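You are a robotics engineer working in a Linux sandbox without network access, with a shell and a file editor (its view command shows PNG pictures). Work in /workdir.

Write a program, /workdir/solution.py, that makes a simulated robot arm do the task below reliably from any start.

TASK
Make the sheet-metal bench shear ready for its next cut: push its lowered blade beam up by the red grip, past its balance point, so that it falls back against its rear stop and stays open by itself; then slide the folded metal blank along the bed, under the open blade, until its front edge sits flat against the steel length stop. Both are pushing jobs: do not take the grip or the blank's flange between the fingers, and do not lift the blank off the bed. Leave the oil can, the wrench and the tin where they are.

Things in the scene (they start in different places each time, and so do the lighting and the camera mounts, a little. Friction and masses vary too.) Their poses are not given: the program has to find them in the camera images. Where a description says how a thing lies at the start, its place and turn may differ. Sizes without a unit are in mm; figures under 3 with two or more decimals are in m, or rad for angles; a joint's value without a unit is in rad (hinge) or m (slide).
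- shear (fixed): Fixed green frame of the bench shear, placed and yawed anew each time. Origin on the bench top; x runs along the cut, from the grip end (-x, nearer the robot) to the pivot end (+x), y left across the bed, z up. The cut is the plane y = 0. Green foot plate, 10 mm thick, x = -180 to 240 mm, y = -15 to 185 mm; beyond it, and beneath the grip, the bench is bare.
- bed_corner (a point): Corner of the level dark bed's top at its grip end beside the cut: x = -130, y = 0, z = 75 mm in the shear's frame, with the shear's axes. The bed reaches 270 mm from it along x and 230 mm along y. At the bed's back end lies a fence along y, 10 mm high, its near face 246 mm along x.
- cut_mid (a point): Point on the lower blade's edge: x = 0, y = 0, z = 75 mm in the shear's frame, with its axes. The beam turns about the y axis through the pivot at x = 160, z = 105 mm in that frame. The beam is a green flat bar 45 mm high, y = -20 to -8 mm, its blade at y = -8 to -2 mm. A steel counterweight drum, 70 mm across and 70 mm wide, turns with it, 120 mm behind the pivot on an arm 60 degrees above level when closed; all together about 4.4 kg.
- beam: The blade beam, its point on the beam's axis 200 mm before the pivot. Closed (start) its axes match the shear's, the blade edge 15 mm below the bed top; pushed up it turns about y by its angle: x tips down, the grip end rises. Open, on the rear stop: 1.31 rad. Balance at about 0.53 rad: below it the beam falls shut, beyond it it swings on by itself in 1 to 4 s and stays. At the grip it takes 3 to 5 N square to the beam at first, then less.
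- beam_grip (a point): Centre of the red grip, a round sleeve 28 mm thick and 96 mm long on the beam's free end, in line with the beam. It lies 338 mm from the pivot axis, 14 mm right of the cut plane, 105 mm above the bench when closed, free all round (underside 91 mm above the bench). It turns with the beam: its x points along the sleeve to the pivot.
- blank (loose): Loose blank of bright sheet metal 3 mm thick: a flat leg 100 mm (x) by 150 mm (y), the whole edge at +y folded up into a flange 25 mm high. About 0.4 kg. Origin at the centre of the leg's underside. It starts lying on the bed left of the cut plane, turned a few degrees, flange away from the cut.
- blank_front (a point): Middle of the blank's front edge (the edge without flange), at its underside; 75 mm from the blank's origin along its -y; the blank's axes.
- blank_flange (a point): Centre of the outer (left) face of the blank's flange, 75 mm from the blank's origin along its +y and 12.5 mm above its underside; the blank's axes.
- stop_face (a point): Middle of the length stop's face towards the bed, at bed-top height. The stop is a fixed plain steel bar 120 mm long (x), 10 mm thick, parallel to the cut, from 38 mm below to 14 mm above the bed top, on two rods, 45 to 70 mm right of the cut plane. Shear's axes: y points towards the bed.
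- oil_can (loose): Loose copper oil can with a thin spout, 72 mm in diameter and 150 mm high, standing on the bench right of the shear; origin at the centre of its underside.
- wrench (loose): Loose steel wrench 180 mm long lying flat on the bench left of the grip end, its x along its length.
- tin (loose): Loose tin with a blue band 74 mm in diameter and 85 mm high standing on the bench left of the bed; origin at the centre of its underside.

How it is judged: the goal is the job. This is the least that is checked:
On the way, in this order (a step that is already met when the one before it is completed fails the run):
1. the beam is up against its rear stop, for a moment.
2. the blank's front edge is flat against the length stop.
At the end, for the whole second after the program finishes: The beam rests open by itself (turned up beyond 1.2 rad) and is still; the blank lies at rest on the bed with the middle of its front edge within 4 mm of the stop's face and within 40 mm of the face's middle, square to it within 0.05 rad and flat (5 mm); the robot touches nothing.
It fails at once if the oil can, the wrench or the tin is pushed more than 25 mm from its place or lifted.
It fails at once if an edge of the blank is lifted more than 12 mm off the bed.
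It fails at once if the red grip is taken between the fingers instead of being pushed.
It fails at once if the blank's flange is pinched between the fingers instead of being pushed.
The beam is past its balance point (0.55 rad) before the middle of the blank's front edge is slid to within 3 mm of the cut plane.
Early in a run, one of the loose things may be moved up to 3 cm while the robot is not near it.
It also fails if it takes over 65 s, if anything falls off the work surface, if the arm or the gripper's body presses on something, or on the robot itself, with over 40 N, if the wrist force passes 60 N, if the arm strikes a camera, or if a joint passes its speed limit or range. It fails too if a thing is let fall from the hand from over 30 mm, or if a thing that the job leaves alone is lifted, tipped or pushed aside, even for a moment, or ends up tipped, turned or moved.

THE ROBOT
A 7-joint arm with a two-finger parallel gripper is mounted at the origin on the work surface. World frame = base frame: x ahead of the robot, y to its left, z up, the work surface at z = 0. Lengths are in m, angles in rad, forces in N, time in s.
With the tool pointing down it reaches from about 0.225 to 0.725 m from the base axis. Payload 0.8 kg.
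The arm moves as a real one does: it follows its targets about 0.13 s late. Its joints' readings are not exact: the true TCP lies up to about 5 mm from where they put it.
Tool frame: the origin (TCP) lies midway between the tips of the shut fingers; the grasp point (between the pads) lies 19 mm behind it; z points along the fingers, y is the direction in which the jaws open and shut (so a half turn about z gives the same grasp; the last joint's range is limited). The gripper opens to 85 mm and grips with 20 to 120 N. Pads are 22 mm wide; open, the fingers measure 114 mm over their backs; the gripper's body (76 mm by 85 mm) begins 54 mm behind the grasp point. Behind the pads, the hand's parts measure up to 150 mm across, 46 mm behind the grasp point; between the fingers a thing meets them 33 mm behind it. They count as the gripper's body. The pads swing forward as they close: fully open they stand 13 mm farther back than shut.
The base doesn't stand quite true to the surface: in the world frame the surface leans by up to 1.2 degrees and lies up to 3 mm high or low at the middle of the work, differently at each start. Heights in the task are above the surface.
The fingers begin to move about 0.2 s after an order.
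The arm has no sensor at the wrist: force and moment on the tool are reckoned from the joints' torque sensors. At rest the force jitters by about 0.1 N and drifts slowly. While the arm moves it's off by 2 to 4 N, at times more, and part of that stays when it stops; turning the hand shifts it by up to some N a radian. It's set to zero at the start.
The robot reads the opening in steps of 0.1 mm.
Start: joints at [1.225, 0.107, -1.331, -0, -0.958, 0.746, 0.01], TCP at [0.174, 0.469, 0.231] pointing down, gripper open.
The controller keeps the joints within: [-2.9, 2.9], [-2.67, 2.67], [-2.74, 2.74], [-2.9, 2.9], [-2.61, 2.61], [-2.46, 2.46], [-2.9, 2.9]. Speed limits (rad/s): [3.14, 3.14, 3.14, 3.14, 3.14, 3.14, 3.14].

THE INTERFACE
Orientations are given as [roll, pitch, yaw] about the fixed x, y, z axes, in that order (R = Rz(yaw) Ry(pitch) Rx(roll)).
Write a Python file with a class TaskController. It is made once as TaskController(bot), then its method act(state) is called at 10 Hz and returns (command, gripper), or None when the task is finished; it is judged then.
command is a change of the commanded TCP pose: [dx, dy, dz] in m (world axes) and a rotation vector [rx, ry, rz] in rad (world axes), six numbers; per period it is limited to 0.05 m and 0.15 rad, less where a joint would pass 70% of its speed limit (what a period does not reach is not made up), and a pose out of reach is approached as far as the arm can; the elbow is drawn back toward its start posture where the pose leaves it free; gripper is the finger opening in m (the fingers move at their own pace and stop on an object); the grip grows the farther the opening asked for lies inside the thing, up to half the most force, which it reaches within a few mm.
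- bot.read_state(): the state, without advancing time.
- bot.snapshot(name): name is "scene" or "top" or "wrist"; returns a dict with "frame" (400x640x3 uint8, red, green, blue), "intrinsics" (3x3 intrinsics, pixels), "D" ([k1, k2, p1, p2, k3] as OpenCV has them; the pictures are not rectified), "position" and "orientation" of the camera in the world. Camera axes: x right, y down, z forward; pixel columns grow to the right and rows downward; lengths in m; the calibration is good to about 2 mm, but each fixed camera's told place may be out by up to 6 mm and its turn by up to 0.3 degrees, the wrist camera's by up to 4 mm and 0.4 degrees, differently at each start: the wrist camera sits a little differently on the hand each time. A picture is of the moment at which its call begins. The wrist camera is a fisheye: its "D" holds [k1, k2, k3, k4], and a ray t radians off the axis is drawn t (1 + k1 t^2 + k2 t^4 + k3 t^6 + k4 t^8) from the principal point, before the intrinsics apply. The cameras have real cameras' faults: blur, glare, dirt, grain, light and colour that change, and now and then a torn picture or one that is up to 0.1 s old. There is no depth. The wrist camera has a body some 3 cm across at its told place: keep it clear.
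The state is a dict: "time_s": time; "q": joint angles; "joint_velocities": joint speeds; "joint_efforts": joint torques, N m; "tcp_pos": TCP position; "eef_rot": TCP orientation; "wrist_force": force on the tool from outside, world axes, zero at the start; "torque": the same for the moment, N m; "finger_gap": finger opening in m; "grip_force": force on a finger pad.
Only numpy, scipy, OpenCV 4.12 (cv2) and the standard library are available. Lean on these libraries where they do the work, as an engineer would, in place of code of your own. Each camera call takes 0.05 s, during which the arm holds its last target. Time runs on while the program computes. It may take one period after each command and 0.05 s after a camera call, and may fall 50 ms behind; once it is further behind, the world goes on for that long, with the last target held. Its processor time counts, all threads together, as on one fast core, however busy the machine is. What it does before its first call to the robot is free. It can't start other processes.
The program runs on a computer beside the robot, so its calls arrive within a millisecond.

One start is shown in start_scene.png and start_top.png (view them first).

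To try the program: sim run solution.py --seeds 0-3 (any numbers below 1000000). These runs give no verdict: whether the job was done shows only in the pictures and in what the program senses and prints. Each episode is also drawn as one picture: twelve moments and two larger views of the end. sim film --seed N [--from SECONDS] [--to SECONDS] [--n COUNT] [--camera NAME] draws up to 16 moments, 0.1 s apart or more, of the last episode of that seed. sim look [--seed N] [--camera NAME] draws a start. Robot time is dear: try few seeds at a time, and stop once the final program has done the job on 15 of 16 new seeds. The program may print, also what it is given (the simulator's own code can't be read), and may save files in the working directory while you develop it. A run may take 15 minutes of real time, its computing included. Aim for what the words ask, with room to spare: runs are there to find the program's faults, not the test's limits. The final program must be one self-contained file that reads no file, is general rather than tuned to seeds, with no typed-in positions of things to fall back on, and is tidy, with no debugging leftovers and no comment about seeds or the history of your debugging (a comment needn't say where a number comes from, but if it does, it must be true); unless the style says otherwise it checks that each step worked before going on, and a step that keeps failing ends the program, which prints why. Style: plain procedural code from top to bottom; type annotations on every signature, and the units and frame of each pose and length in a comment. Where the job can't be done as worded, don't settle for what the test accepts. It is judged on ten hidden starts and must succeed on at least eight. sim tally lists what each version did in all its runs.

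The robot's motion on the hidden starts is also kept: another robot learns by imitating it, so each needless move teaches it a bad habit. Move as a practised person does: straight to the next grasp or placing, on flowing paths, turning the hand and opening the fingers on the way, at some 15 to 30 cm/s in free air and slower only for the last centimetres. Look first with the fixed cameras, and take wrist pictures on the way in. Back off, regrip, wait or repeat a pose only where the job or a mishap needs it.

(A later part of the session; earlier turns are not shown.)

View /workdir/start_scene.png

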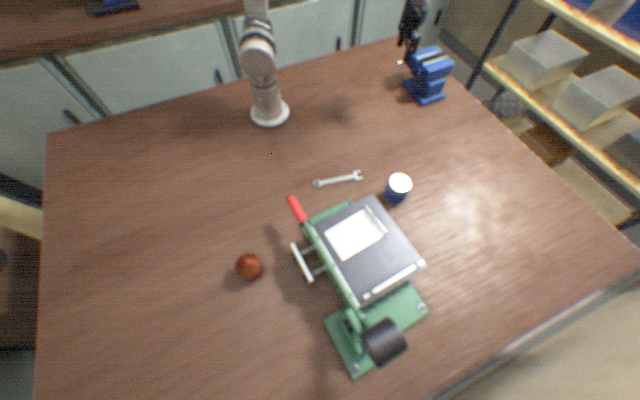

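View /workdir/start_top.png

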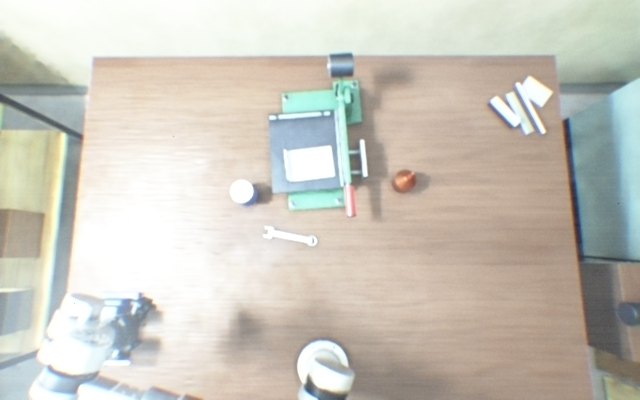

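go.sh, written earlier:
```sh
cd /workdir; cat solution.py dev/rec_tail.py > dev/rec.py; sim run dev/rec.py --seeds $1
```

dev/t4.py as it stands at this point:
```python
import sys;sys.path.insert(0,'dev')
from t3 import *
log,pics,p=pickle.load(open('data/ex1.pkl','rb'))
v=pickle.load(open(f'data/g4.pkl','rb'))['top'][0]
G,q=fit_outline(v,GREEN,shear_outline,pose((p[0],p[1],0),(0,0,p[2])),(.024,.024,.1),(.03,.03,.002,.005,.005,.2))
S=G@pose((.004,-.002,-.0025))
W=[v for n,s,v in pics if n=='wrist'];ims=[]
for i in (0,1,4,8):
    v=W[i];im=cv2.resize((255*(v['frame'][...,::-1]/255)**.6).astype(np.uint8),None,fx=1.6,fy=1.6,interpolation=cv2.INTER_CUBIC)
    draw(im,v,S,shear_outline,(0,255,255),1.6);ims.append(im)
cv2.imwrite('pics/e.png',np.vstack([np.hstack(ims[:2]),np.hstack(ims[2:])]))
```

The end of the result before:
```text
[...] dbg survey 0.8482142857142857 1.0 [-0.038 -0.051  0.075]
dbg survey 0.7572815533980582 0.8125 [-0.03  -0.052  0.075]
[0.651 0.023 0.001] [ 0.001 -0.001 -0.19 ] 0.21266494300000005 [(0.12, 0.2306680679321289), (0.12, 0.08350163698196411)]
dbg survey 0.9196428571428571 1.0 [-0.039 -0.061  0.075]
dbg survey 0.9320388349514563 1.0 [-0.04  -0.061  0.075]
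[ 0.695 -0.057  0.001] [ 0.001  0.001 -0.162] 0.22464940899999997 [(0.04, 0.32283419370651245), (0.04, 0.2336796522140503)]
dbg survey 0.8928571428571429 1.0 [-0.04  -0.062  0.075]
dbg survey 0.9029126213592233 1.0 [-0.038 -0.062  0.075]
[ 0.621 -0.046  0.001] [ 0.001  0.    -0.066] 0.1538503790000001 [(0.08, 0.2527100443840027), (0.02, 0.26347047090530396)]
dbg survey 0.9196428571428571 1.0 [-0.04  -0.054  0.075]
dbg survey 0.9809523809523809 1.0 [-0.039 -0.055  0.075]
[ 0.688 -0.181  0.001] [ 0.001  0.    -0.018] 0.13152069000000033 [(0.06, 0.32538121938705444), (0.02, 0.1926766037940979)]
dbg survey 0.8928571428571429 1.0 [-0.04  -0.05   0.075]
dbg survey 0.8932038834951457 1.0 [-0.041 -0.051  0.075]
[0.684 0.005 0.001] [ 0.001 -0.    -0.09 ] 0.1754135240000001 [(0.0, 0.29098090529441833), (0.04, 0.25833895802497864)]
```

```bash
cd /workdir; sh dev/go.sh 4; cat > dev/show.py <<'E'
import sys,pickle,numpy as np
np.set_printoptions(precision=1,suppress=True,linewidth=200)
log,pics=pickle.load(open(f'data/r{sys.argv[1]}.pkl','rb'))
prev=None
for st,T,c in log:
    v=0 if prev is None else np.linalg.norm(st['tcp_pos']-prev['tcp_pos'])/(st['time_s']-prev['time_s']);prev=st
    print('%.2f'%st['time_s'],st['tcp_pos']*1e3,(T[:3,3]-st['tcp_pos'])*1e3,'v%.2f'%v,st['wrist_force'],'g%.0f %.1f'%(st['finger_gap']*1e3,st['grip_force']),'cpu%.2f'%c,st['q'])
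E
python3 dev/show.py 0
```

```text
seed 4: ran (11.75 s)
  peaks (forces smoothed over 0.04 s; joint_speed as a share of its limit): {'wrist_N': 7.45, 'joint_speed': 0.34}
  printed:
    dbg survey 0.9196428571428571 1.0 [-0.03858628 -0.06062681  0.07500003]
    dbg survey 0.9320388349514563 1.0 [-0.03994996 -0.06097878  0.07500027]
    dbg top blank 1.0 [-0.03397     0.10760595  0.07601276]
    dbg shear 0.63 [ 6.1 -2.  -0.5]
    dbg shear 0.94 [ 6.4 -7.4 -1.5]
    dbg shear 0.68 [ 5.8 -6.2 -1.5]
    dbg blank 0.95 [-35.3 112.4  75.7] [-0.     0.    -0.016] [-29.  35. 180.]
    dbg blank 1.0 [-35.6 112.   75.1] [-0.001  0.    -0.014] [-23.  51. 161.]
    dbg blank 0.82 [-35.6 112.3  74.2] [-0.001  0.    -0.012] [-17.  66. 140.]
    dbg beam (1.26, 0.2312682718038559)
    dbg beam (1.36, 0.30557751655578613)
    dbg seat [2.7 2.4 3.3 3.1 1.8 1.5 0.9 3.  5.4 8. ] 0.0013562614966939803
    dbg end top 0.6447368421052632 [-5.4 78.4  0.8] [-0.    -0.     0.028]
    dbg end scene 0.42105263157894735 [-1.8 68.5  1.1] [-0.     0.     0.017]
    dbg end wrist 0.5365853658536586 [ 0.9 80.5 -0. ] [-0.     0.     0.014]
    rec 0
seed 4 drawn, picture: /workdir/pics/film_10_4.png
1 run
0.00 [171.7 463.4 221.2] [7.  4.5 9.8] v0.00 [0. 0. 0.] g85 0.0 cpu0.40 [ 1.2  0.1 -1.3  0.  -1.   0.7  0. ]
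0.25 [171.7 463.6 221.5] [14.   2.1  9.2] v0.00 [0.3 0.4 0.6] g85 0.0 cpu0.00 [ 1.2  0.1 -1.3  0.  -1.   0.7  0. ]
0.35 [175.5 463.  222.8] [23.5 -3.2  7.1] v0.04 [-0.1  0.1 -1.3] g85 0.0 cpu0.00 [ 1.2  0.1 -1.3  0.  -1.   0.7  0. ]
0.45 [183.6 463.5 227.4] [ 32.8 -14.5   0.7] v0.09 [-0.4  1.7 -0. ] g73 0.0 cpu0.00 [ 1.2  0.1 -1.3 -0.  -1.   0.8 -0. ]
0.55 [196.9 458.8 228.7] [ 40.  -25.5  -3.3] v0.14 [-1.6  1.3 -0.8] g59 0.0 cpu0.00 [ 1.2  0.1 -1.3 -0.  -1.   0.8 -0. ]
0.65 [214.3 449.8 227.4] [ 42.3 -34.4  -5.5] v0.20 [0.1 2.9 0. ] g44 0.0 cpu0.00 [ 1.2  0.2 -1.3 -0.  -1.   0.8 -0.1]
0.75 [234.1 435.2 224.5] [ 41.2 -38.7  -6.4] v0.25 [1.  2.2 0.5] g28 0.0 cpu0.00 [ 1.1  0.2 -1.2 -0.  -1.   0.8 -0.1]
0.85 [253.9 418.2 220.6] [ 39.2 -41.2  -6.7] v0.26 [0.1 2.7 0.3] g12 0.0 cpu0.00 [ 1.1  0.2 -1.2 -0.1 -1.   0.9 -0.2]
0.95 [272.9 399.8 216.5] [ 37.4 -43.   -7. ] v0.27 [ 0.8  1.7 -0.2] g0 0.0 cpu0.00 [ 1.1  0.3 -1.2 -0.1 -1.   0.9 -0.2]
1.05 [290.9 380.6 212. ] [ 35.9 -44.3  -7.4] v0.27 [1.3 2.  1.3] g0 0.0 cpu0.00 [ 1.1  0.3 -1.2 -0.2 -1.   0.9 -0.3]
1.15 [308.2 360.8 207.2] [ 34.6 -45.4  -7.8] v0.27 [0.5 1.3 0.8] g0 0.0 cpu0.00 [ 1.   0.4 -1.1 -0.2 -1.   1.  -0.3]
1.25 [324.9 340.5 202.2] [ 33.4 -46.3  -8.1] v0.27 [1.  1.8 1.7] g0 0.0 cpu0.00 [ 1.   0.4 -1.1 -0.2 -1.   1.  -0.4]
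1.35 [341.  319.8 196.8] [ 32.3 -47.2  -8.5] v0.27 [0.3 1.9 1.1] g0 0.0 cpu0.00 [ 1.   0.4 -1.1 -0.3 -1.   1.  -0.4]
1.45 [357.  299.6 192. ] [ 30.8 -48.7  -9.7] v0.26 [0.7 2.3 0.7] g0 0.0 cpu0.00 [ 1.   0.5 -1.1 -0.3 -1.   1.  -0.5]
1.55 [372.5 278.7 186.8] [ 29.3 -49.7 -10.9] v0.27 [-0.1  2.2  0.8] g0 0.0 cpu0.00 [ 1.   0.5 -1.1 -0.4 -1.   1.  -0.5]
1.65 [386.5 256.6 180.4] [ 28.8 -49.8 -11.3] v0.27 [ 1.8  1.  -1.1] g0 0.0 cpu0.00 [ 1.   0.5 -1.2 -0.4 -1.   1.  -0.6]
1.75 [400.  234.1 174.2] [ 28.3 -49.7 -12.2] v0.27 [1.5 0.9 1.3] g0 0.0 cpu0.00 [ 0.9  0.5 -1.2 -0.5 -1.   1.  -0.6]
1.85 [413.6 212.  167.4] [ 27.2 -50.1 -12.9] v0.27 [0.9 2.4 0.8] g0 0.0 cpu0.00 [ 0.9  0.5 -1.2 -0.5 -1.   1.  -0.6]
1.95 [426.8 189.8 160.2] [ 25.9 -50.5 -13.7] v0.27 [0.3 2.9 1.2] g0 0.0 cpu0.00 [ 0.9  0.5 -1.2 -0.6 -1.   1.  -0.6]
2.05 [439.4 167.3 152.6] [ 24.6 -50.9 -14.6] v0.27 [0.2 2.5 0.7] g0 0.0 cpu0.00 [ 0.9  0.6 -1.3 -0.6 -1.   1.  -0.7]
2.15 [451.3 144.7 144.6] [ 24.7 -51.9 -15.8] v0.27 [0.4 3.9 1. ] g0 0.0 cpu0.03 [ 0.8  0.6 -1.3 -0.6 -1.   1.  -0.7]
2.30 [463.9 115.7 134.9] [ 22.8 -46.1 -15.7] v0.22 [-1.5  1.9  0.6] g0 0.0 cpu0.00 [ 0.8  0.6 -1.3 -0.7 -1.   0.9 -0.7]
2.40 [476.2  99.4 129.2] [ 20.8 -53.8 -20.7] v0.21 [1.5 3.7 1.6] g0 0.0 cpu0.03 [ 0.8  0.6 -1.4 -0.7 -1.   0.9 -0.7]
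2.55 [486.4  68.7 117.6] [ 19.2 -46.6 -20.2] v0.23 [-0.8  1.8  0.7] g0 0.0 cpu0.00 [ 0.7  0.6 -1.4 -0.7 -0.9  0.9 -0.7]
2.65 [497.8  52.6 109.9] [ 14.5 -54.2 -24.8] v0.21 [1.2 3.9 2.2] g0 0.0 cpu0.04 [ 0.7  0.6 -1.4 -0.8 -0.9  0.8 -0.7]
2.80 [505.3  21.5  96.5] [ 11.6 -43.  -22.5] v0.23 [0.8 2.3 1.7] g0 0.0 cpu0.00 [ 0.6  0.6 -1.4 -0.8 -0.9  0.8 -0.7]
2.90 [514.1   5.7  87.4] [  5.2 -41.6 -22.4] v0.20 [1.8 3.2 1.7] g0 0.0 cpu0.00 [ 0.6  0.6 -1.5 -0.8 -0.9  0.8 -0.7]
3.00 [516.6 -16.8  76.2] [  3.5 -26.1 -15.7] v0.25 [1.1 1.2 0.5] g0 0.0 cpu0.00 [ 0.6  0.6 -1.5 -0.8 -0.9  0.7 -0.7]
3.10 [519.3 -31.7  67. ] [  1.6 -17.7 -10.8] v0.18 [0.8 2.  1.1] g0 0.0 cpu0.00 [ 0.5  0.6 -1.5 -0.8 -0.9  0.7 -0.7]
3.20 [520.4 -41.   61.7] [ 0.5 -8.4 -0.5] v0.11 [1.7 2.1 0.6] g0 0.0 cpu0.04 [ 0.5  0.6 -1.5 -0.8 -0.9  0.7 -0.7]
3.30 [521.1 -46.9  58. ] [-0.2 -2.5  8.7] v0.07 [2.2 2.8 1.3] g0 0.0 cpu0.00 [ 0.5  0.6 -1.5 -0.8 -0.9  0.7 -0.7]
3.40 [520.7 -48.9  59.2] [ 0.2 -0.6 12.9] v0.02 [3.  2.1 0.3] g0 0.0 cpu0.00 [ 0.5  0.6 -1.5 -0.8 -0.9  0.7 -0.7]
3.50 [522.1 -48.5  65.4] [-1.8 -0.8 16.2] v0.06 [ 2.8  2.4 -0.7] g0 0.0 cpu0.00 [ 0.5  0.6 -1.5 -0.8 -0.9  0.7 -0.7]
3.60 [521.  -49.6  71.3] [-1.1  0.4 25.6] v0.06 [ 2.8  2.  -0.7] g0 0.0 cpu0.00 [ 0.5  0.6 -1.5 -0.8 -0.9  0.7 -0.8]
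3.70 [520.2 -48.4  76.5] [ 0.2 -0.8 40.3] v0.05 [ 1.8  0.9 -7.1] g0 1.9 cpu0.00 [ 0.5  0.6 -1.5 -0.8 -0.9  0.7 -0.8]
3.80 [519.7 -48.2  90.7] [ 2.4 -1.3 46.5] v0.14 [ 1.3  2.1 -5.5] g-0 2.1 cpu0.00 [ 0.5  0.5 -1.5 -0.8 -0.9  0.7 -0.9]
3.90 [520.1 -48.  110.3] [ 4.9 -1.8 47.1] v0.20 [ 1.   4.2 -6.4] g0 2.1 cpu0.00 [ 0.5  0.5 -1.5 -0.8 -0.9  0.7 -0.9]
4.00 [521.6 -48.1 130.8] [ 7.5 -2.4 46.5] v0.21 [ 0.4  2.9 -4.5] g0 2.1 cpu0.00 [ 0.5  0.5 -1.5 -0.8 -0.9  0.8 -1. ]
4.10 [524.3 -48.3 151.2] [10.1 -3.  45.8] v0.21 [ 0.2  3.3 -3.2] g0 2.1 cpu0.00 [ 0.5  0.5 -1.4 -0.8 -0.9  0.8 -1.1]
4.20 [528.2 -48.7 171.4] [12.7 -3.6 44.9] v0.21 [ 2.4  4.2 -3.4] g-0 2.0 cpu0.00 [ 0.5  0.5 -1.4 -0.8 -0.9  0.8 -1.2]
4.30 [533.4 -49.3 191.6] [15.1 -4.1 43.7] v0.21 [ 2.1  3.  -3.8] g-0 2.0 cpu0.00 [ 0.5  0.5 -1.3 -0.8 -0.9  0.9 -1.3]
4.40 [540.2 -50.2 212.4] [16.9 -4.6 41.2] v0.22 [ 1.4  5.9 -2. ] g-0 1.8 cpu0.00 [ 0.4  0.5 -1.2 -0.8 -0.9  0.9 -1.4]
4.50 [547.6 -51.3 231.3] [19.4 -5.1 40.2] v0.20 [ 4.   5.5 -2.4] g-0 1.7 cpu0.00 [ 0.4  0.5 -1.2 -0.8 -0.9  0.9 -1.5]
4.60 [555.9 -52.5 249.6] [21.8 -5.5 39. ] v0.20 [ 3.1  5.1 -2.1] g-0 1.4 cpu0.00 [ 0.4  0.5 -1.1 -0.8 -0.9  1.  -1.6]
4.70 [563.9 -54.5 267.7] [25.2 -5.3 36.8] v0.20 [ 1.1  3.6 -0.4] g-0 1.0 cpu0.00 [ 0.4  0.6 -1.  -0.8 -0.9  1.1 -1.7]
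4.80 [574.  -56.6 285.3] [24.  -4.6 30.4] v0.20 [ 1.9  1.5 -0.2] g-0 0.4 cpu0.00 [ 0.4  0.6 -0.9 -0.8 -0.9  1.1 -1.8]
4.90 [584.6 -59.6 301.4] [18.7 -2.5 20.7] v0.20 [ 3.9  1.9 -0.1] g-0 0.0 cpu0.00 [ 0.4  0.7 -0.8 -0.8 -0.9  1.2 -1.9]
5.00 [593.8 -61.6 312.8] [11.2  7.5  9.2] v0.15 [ 3.   2.2 -0.2] g-0 0.0 cpu0.02 [ 0.3  0.7 -0.7 -0.8 -0.8  1.3 -1.9]
5.10 [599.4 -62.2 319. ] [ 8.7 21.7  1.8] v0.08 [2.6 1.6 0.2] g-0 0.0 cpu0.00 [ 0.3  0.8 -0.6 -0.8 -0.8  1.3 -2. ]
5.20 [601.5 -56.8 321.2] [11.8 35.2 -3.2] v0.06 [ 2.9 -0.7  1.5] g-0 0.0 cpu0.00 [ 0.3  0.8 -0.6 -0.8 -0.8  1.3 -2. ]
5.30 [604.7 -43.6 320.4] [15.8 43.2 -8. ] v0.14 [2.6 0.3 1.2] g-0 0.0 cpu0.00 [ 0.3  0.8 -0.6 -0.8 -0.8  1.4 -2. ]
5.40 [609.8 -25.1 316.8] [ 17.5  42.5 -11. ] v0.19 [2.8 1.6 1.6] g-0 0.0 cpu0.00 [ 0.3  0.8 -0.5 -0.7 -0.8  1.4 -1.9]
5.50 [616.6  -4.2 311.1] [ 17.2  37.1 -12.6] v0.23 [ 2.3 -0.2  1.9] g13 0.0 cpu0.00 [ 0.3  0.9 -0.4 -0.7 -0.7  1.5 -1.9]
5.60 [623.3  13.4 304.4] [ 17.   33.9 -14.2] v0.20 [1.4 1.1 0.5] g28 0.0 cpu0.00 [ 0.3  0.9 -0.3 -0.6 -0.7  1.5 -1.8]
5.70 [629.9  28.4 297.1] [ 17.2  32.6 -16.4] v0.18 [ 3.2 -0.1  1.4] g43 0.0 cpu0.00 [ 0.3  0.9 -0.3 -0.5 -0.7  1.5 -1.7]
5.80 [636.1  42.5 288.5] [ 18.   32.1 -19. ] v0.18 [ 1.5 -0.1  1.1] g55 0.0 cpu0.00 [ 0.3  0.9 -0.3 -0.4 -0.7  1.5 -1.6]
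5.90 [644.1  56.1 279.2] [ 17.6  35.3 -23.6] v0.18 [0.6 0.6 1.4] g55 0.0 cpu0.03 [ 0.3  0.9 -0.3 -0.3 -0.7  1.5 -1.5]
6.05 [652.4  71.  268. ] [ 18.1  36.8 -31.2] v0.14 [ 2.1 -1.   1.1] g55 0.0 cpu0.04 [ 0.2  0.9 -0.4 -0.2 -0.7  1.4 -1.4]
6.20 [659.8  88.6 253.1] [ 19.1  33.7 -38. ] v0.16 [ 1.7 -0.4  1.5] g55 0.0 cpu0.04 [ 0.2  0.8 -0.5 -0.1 -0.7  1.3 -1.3]
6.35 [667.8 104.  234.7] [ 18.5  30.  -43.1] v0.17 [ 0.2 -2.7  1.6] g55 0.0 cpu0.00 [ 0.2  0.8 -0.5 -0.1 -0.7  1.2 -1.3]
6.45 [674.8 115.5 218.9] [ 17.6  27.2 -52.2] v0.21 [1.1 1.2 0.9] g55 0.0 cpu0.00 [ 0.2  0.8 -0.6 -0.  -0.7  1.1 -1.2]
6.55 [681.8 126.3 196.5] [ 15.   22.1 -55.7] v0.26 [ 0.6 -0.4  1.5] g55 0.0 cpu0.00 [ 0.2  0.8 -0.6 -0.  -0.7  1.1 -1.2]
6.65 [688.8 136.9 171.1] [ 10.6  14.2 -53.7] v0.28 [ 1.6 -0.6  0.8] g55 0.0 cpu0.00 [ 0.2  0.8 -0.6 -0.  -0.7  1.1 -1.2]
6.75 [693.9 145.3 144.2] [  6.4   6.4 -44.6] v0.29 [2.4 0.6 1.4] g55 0.0 cpu0.00 [ 0.2  0.8 -0.6 -0.  -0.6  1.  -1.2]
6.85 [696.6 149.  119.6] [  3.9   2.5 -30.9] v0.25 [ 1.6 -0.1 -0.5] g55 0.0 cpu0.00 [ 0.2  0.9 -0.7 -0.  -0.6  1.  -1.2]
6.95 [698.2 150.1 101.4] [  2.3   1.1 -20.2] v0.18 [0.9 0.5 0.7] g55 0.0 cpu0.00 [ 0.2  0.9 -0.7 -0.  -0.6  1.  -1.2]
7.05 [699.6 150.3  90.5] [-0.1 -4.8 -9.3] v0.11 [0.9 0.7 0.8] g55 0.0 cpu0.06 [ 0.2  0.9 -0.7 -0.  -0.6  1.  -1.2]
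7.25 [700.2 150.7  81.9] [ -1.8 -11.4  -0.6] v0.04 [2.3 0.9 0.9] g55 0.0 cpu0.00 [ 0.2  0.9 -0.7  0.  -0.6  0.9 -1.2]
7.35 [700.2 147.5  81.3] [ -3.4 -15.4  -0. ] v0.03 [2.  2.6 0.1] g55 0.0 cpu0.00 [ 0.2  0.9 -0.7  0.  -0.6  0.9 -1.2]
7.45 [699.2 140.1  81.2] [ -4.9 -19.   -0. ] v0.07 [ 1.   1.  -1.1] g55 0.0 cpu0.00 [ 0.2  0.9 -0.7  0.  -0.6  0.9 -1.2]
7.55 [697.8 133.3  81.6] [ -5.9 -23.2  -0.4] v0.07 [ 1.8  2.7 -0.3] g55 0.6 cpu0.00 [ 0.2  0.8 -0.8  0.  -0.6  0.9 -1.2]
7.65 [695.1 123.3  81.7] [ -5.7 -24.4  -0.5] v0.10 [ 1.2  2.5 -1.5] g55 0.3 cpu0.00 [ 0.2  0.8 -0.8  0.  -0.6  0.9 -1.2]
7.75 [692.7 110.8  81.7] [ -5.8 -23.1  -0.6] v0.13 [ 2.4  2.8 -1.1] g55 0.2 cpu0.00 [ 0.2  0.8 -0.8  0.  -0.6  0.9 -1.2]
7.85 [690.2  99.8  81.9] [ -5.8 -23.2  -0.7] v0.11 [ 2.5  2.6 -0.6] g55 0.3 cpu0.00 [ 0.2  0.8 -0.8  0.  -0.6  0.9 -1.2]
7.95 [687.7  89.   81.9] [ -5.8 -23.5  -0.8] v0.11 [ 1.7  3.5 -0.2] g55 0.3 cpu0.00 [ 0.1  0.8 -0.8  0.  -0.6  0.9 -1.3]
8.05 [685.3  77.9  82. ] [ -5.4 -21.6  -0.9] v0.11 [ 1.9  2.5 -0.6] g55 0.3 cpu0.00 [ 0.1  0.8 -0.9  0.  -0.6  0.9 -1.3]
8.15 [682.9  67.   82.1] [ -3.9 -14.7  -0.9] v0.11 [2.1 2.5 0.1] g55 0.3 cpu0.00 [ 0.1  0.8 -0.9  0.  -0.6  0.9 -1.3]
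8.25 [680.9  57.4  82.1] [-2.1 -6.6 -0.9] v0.10 [1.9 2.4 1.2] g55 0.3 cpu0.00 [ 0.1  0.7 -0.9  0.  -0.7  0.8 -1.3]
8.35 [679.8  52.3  82. ] [-1.3 -2.9 -0.9] v0.05 [1.4 2.2 0.6] g55 0.3 cpu0.00 [ 0.1  0.7 -0.9  0.  -0.7  0.8 -1.3]
8.45 [679.4  51.2  81.7] [-1.1 -3.4 -0.6] v0.01 [1.8 3.  0.2] g55 0.4 cpu0.00 [ 0.1  0.7 -0.9  0.  -0.7  0.8 -1.3]
8.55 [678.9  50.1  81.6] [-0.9 -3.7 -0.5] v0.01 [2.6 2.7 0.1] g55 0.4 cpu0.00 [ 0.1  0.7 -0.9  0.  -0.7  0.8 -1.3]
8.65 [678.6  48.3  81.4] [-0.8 -3.5 -0.3] v0.02 [2.3 1.4 0.4] g55 0.4 cpu0.00 [ 0.1  0.7 -0.9  0.  -0.7  0.8 -1.3]
8.75 [678.2  46.7  81.3] [-0.7 -3.3 -0.2] v0.02 [ 1.7  1.3 -0.1] g55 0.4 cpu0.00 [ 0.1  0.7 -0.9  0.  -0.7  0.8 -1.3]
8.85 [678.   45.   81.4] [-0.7 -3.1 -0.3] v0.02 [1.4 0.7 0.1] g55 0.4 cpu0.00 [ 0.1  0.7 -0.9  0.  -0.7  0.8 -1.3]
8.95 [678.1  44.8  81.4] [-1.1 -4.4 -0.3] v0.00 [2.2 2.7 0.7] g55 1.3 cpu0.00 [ 0.1  0.7 -0.9  0.  -0.7  0.8 -1.3]
9.05 [678.1  44.7  81.4] [-1.3 -5.7 -0.3] v0.00 [2.4 5.1 0.2] g55 2.5 cpu0.00 [ 0.1  0.7 -0.9  0.  -0.7  0.8 -1.3]
9.15 [678.3  44.6  81.6] [-0.4  1.2  0.1] v0.00 [3.2 7.5 0.4] g55 3.5 cpu0.01 [ 0.1  0.7 -0.9  0.  -0.7  0.8 -1.3]
9.25 [678.5  44.6  81.8] [ 1.3 12.6  5.5] v0.00 [3.1 7.9 0.8] g55 3.8 cpu0.00 [ 0.1  0.7 -0.9  0.  -0.7  0.8 -1.3]
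9.35 [677.6  44.9  82.1] [ 3.5 19.6 18.1] v0.01 [ 1.7  1.1 -0.5] g55 0.6 cpu0.00 [ 0.1  0.7 -0.9  0.  -0.7  0.8 -1.3]
9.45 [677.1  50.6  85.7] [ 4.4 16.7 29.2] v0.07 [ 1.8 -2.  -0.1] g55 0.0 cpu0.00 [ 0.1  0.7 -0.9 -0.  -0.7  0.9 -1.3]
9.55 [679.6  61.5  97.8] [ 2.1  6.8 31.3] v0.16 [ 1.7  0.8 -1. ] g55 0.0 cpu0.00 [ 0.1  0.7 -0.9  0.  -0.7  0.9 -1.3]
9.65 [681.6  65.8 112.5] [ 0.1  2.7 25.6] v0.15 [ 3.4  0.7 -0.6] g55 0.0 cpu0.00 [ 0.1  0.7 -0.8  0.  -0.7  0.9 -1.3]
9.75 [682.   66.6 126.2] [-0.3  1.9 14.9] v0.14 [ 1.6 -0.1 -1. ] g55 0.0 cpu0.00 [ 0.1  0.7 -0.8 -0.  -0.7  0.9 -1.3]
9.85 [682.9  67.2 137.1] [-1.2  1.3  4. ] v0.11 [ 1.4  0.4 -0.5] g55 0.0 cpu0.00 [ 0.1  0.7 -0.8 -0.  -0.7  0.9 -1.3]
9.95 [682.6  67.2 141.2] [-0.9  1.3 -0.1] v0.04 [ 1.3  0.4 -0.6] g55 0.0 cpu0.00 [ 0.1  0.7 -0.8  0.  -0.7  0.9 -1.3]
10.05 [681.4  67.5 140.5] [0.3 0.9 0.6] v0.01 [ 0.6  1.1 -1.3] g55 0.0 cpu0.00 [ 0.1  0.7 -0.8  0.  -0.7  0.9 -1.3]
10.15 [681.4  67.8 140.9] [0.3 0.7 0.3] v0.00 [ 0.8  0.5 -0.3] g55 0.0 cpu0.08 [ 0.1  0.7 -0.8  0.  -0.7  0.9 -1.3]
```

View /workdir/pics/film_10_4.png

```bash
cd /workdir; cat > dev/pv.py <<'E'
import sys,pickle,numpy as np,cv2
log,pics=pickle.load(open(f'data/r{sys.argv[1]}.pkl','rb'))
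ims=[cv2.putText(v['frame'][...,::-1].copy(),'%s %.1f'%(n,t),(5,20),0,.7,(0,255,255),2) for n,t,v in pics[2:]]
ims+=[ims[0]*0]*(-len(ims)%3)
cv2.imwrite('pics/e.png',np.vstack([np.hstack(ims[i:i+3]) for i in range(0,len(ims),3)]))
E
python3 dev/pv.py 0; sim film --seed 4 --from 3 --to 7 --n 16 --camera x; sim film --seed 4 --from 3 --to 7 --n 16
```

View /workdir/pics/e.png

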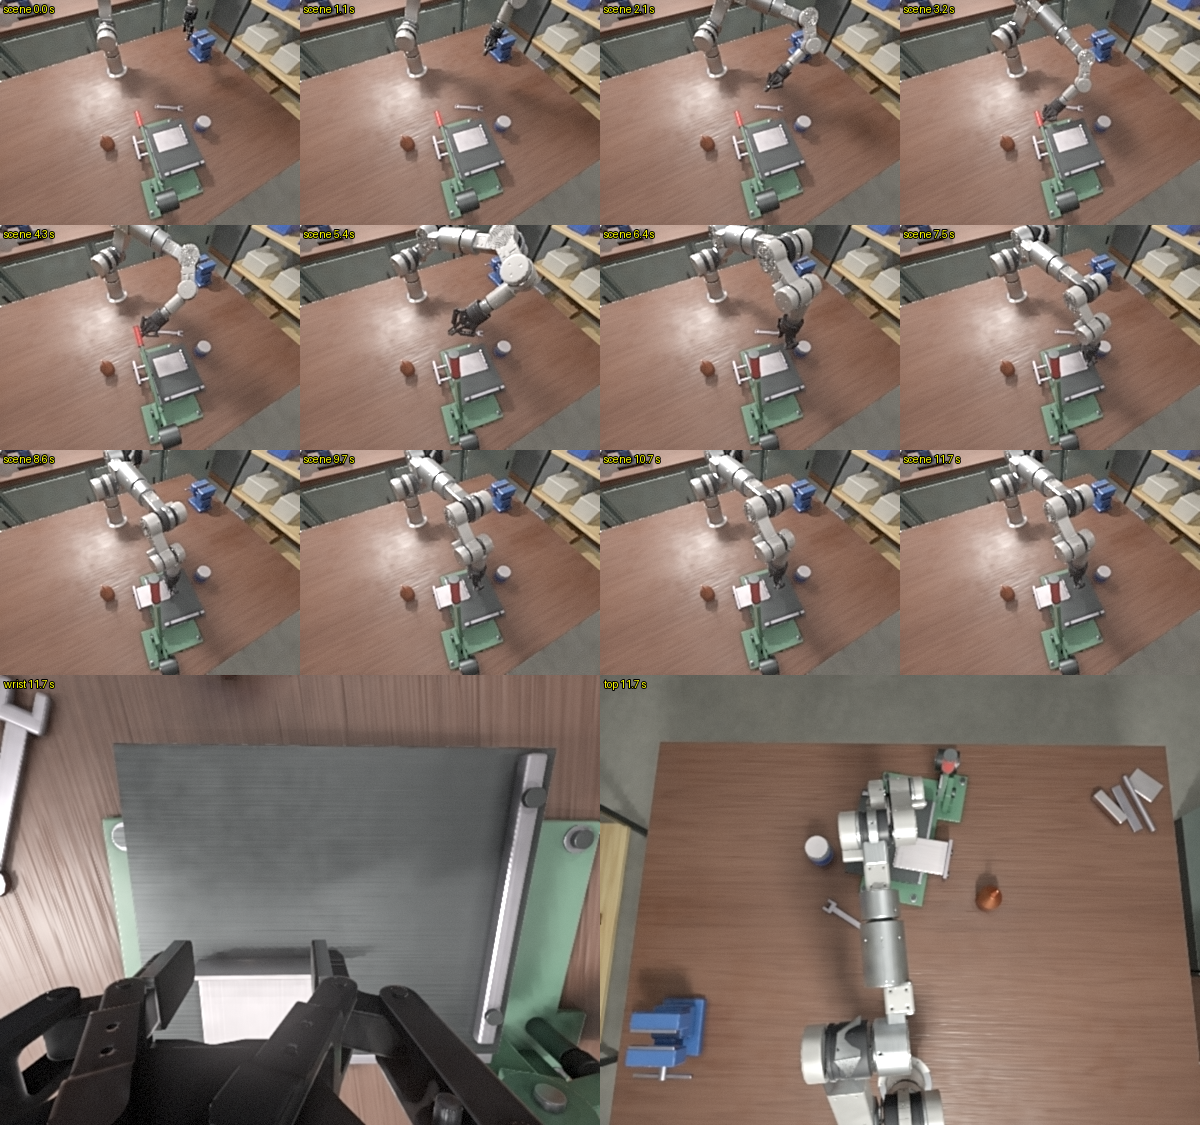

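```text
picture: /workdir/pics/part_0_4.png
refused: cameras: scene, top, wrist
```

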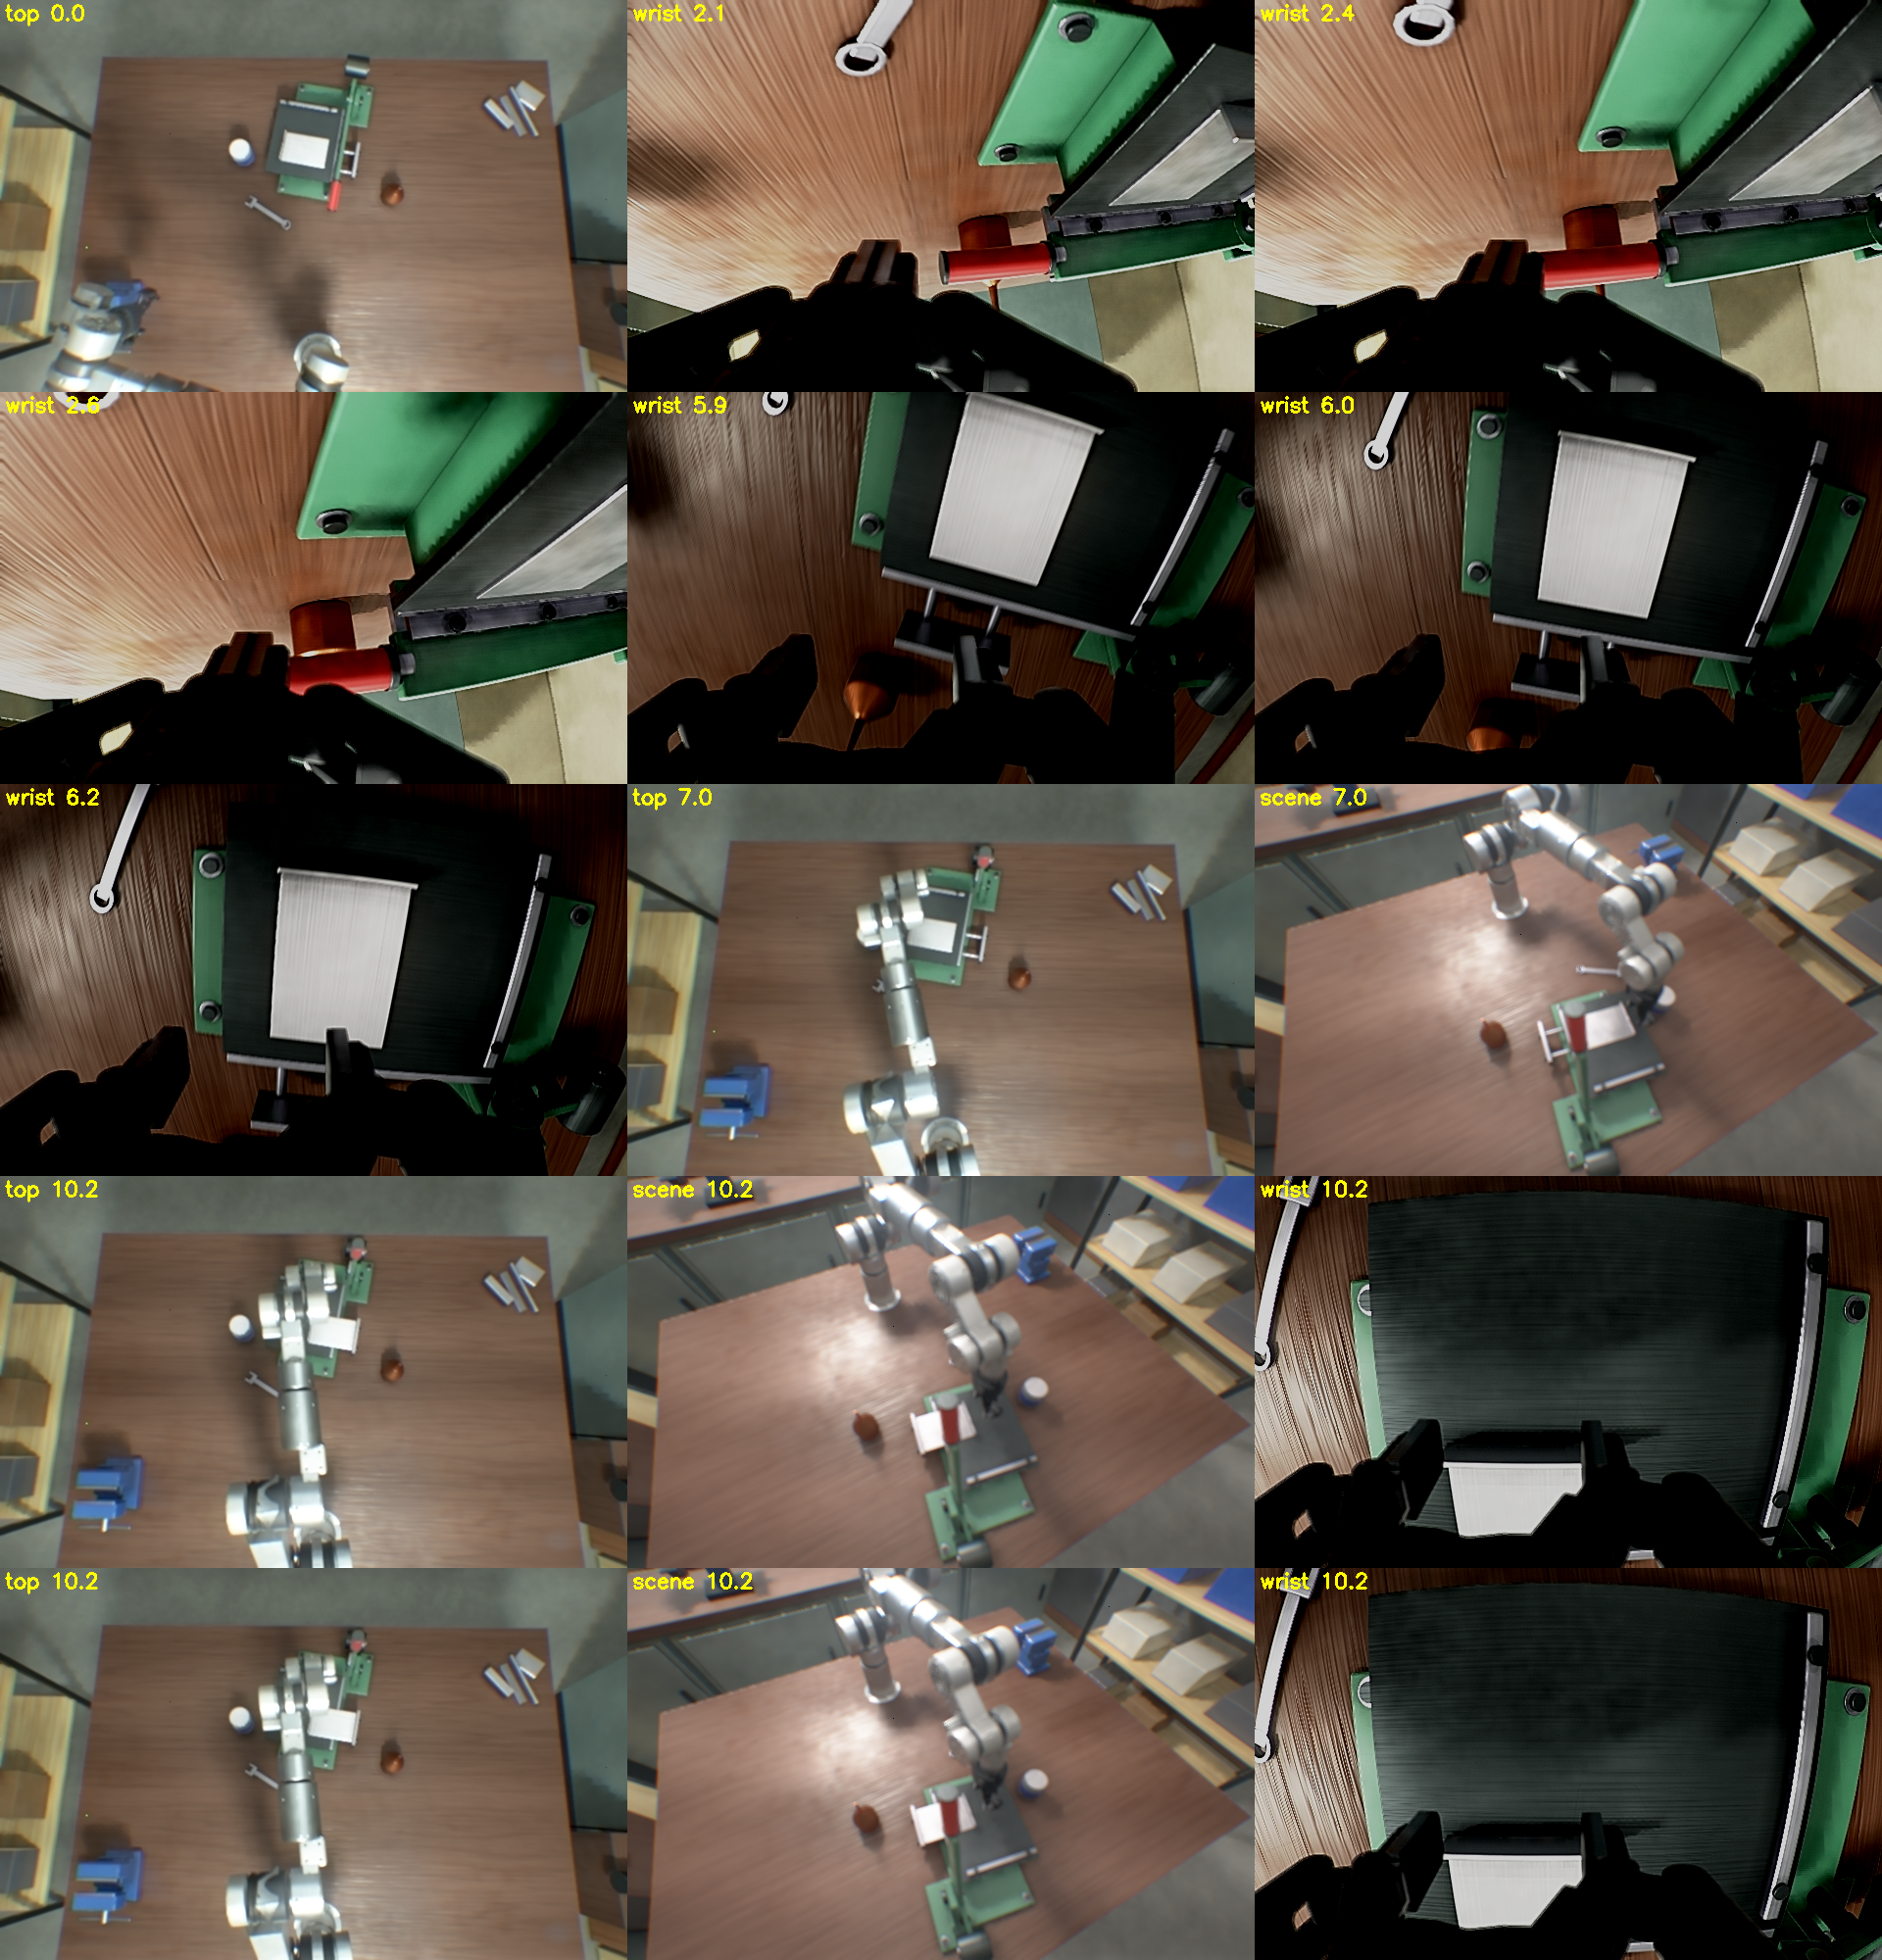

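```bash
cd /workdir; sim film --seed 4 --from 1.2 --to 4.5 --n 4 --camera wrist; python3 - <<'E'
import pickle,cv2,numpy as np
log,pics,p=pickle.load(open('data/ex1.pkl','rb'))
W=[v for n,s,v in pics if n=='wrist']
cv2.imwrite('pics/e.png',np.vstack([cv2.resize((255*(W[i]['frame'][220:400,120:420,::-1]/255)**.5).astype(np.uint8),None,fx=5,fy=5,interpolation=cv2.INTER_CUBIC) for i in (10,3)]))
E
```

View /workdir/pics/e.png

```text
picture: /workdir/pics/part_1_4.png
```

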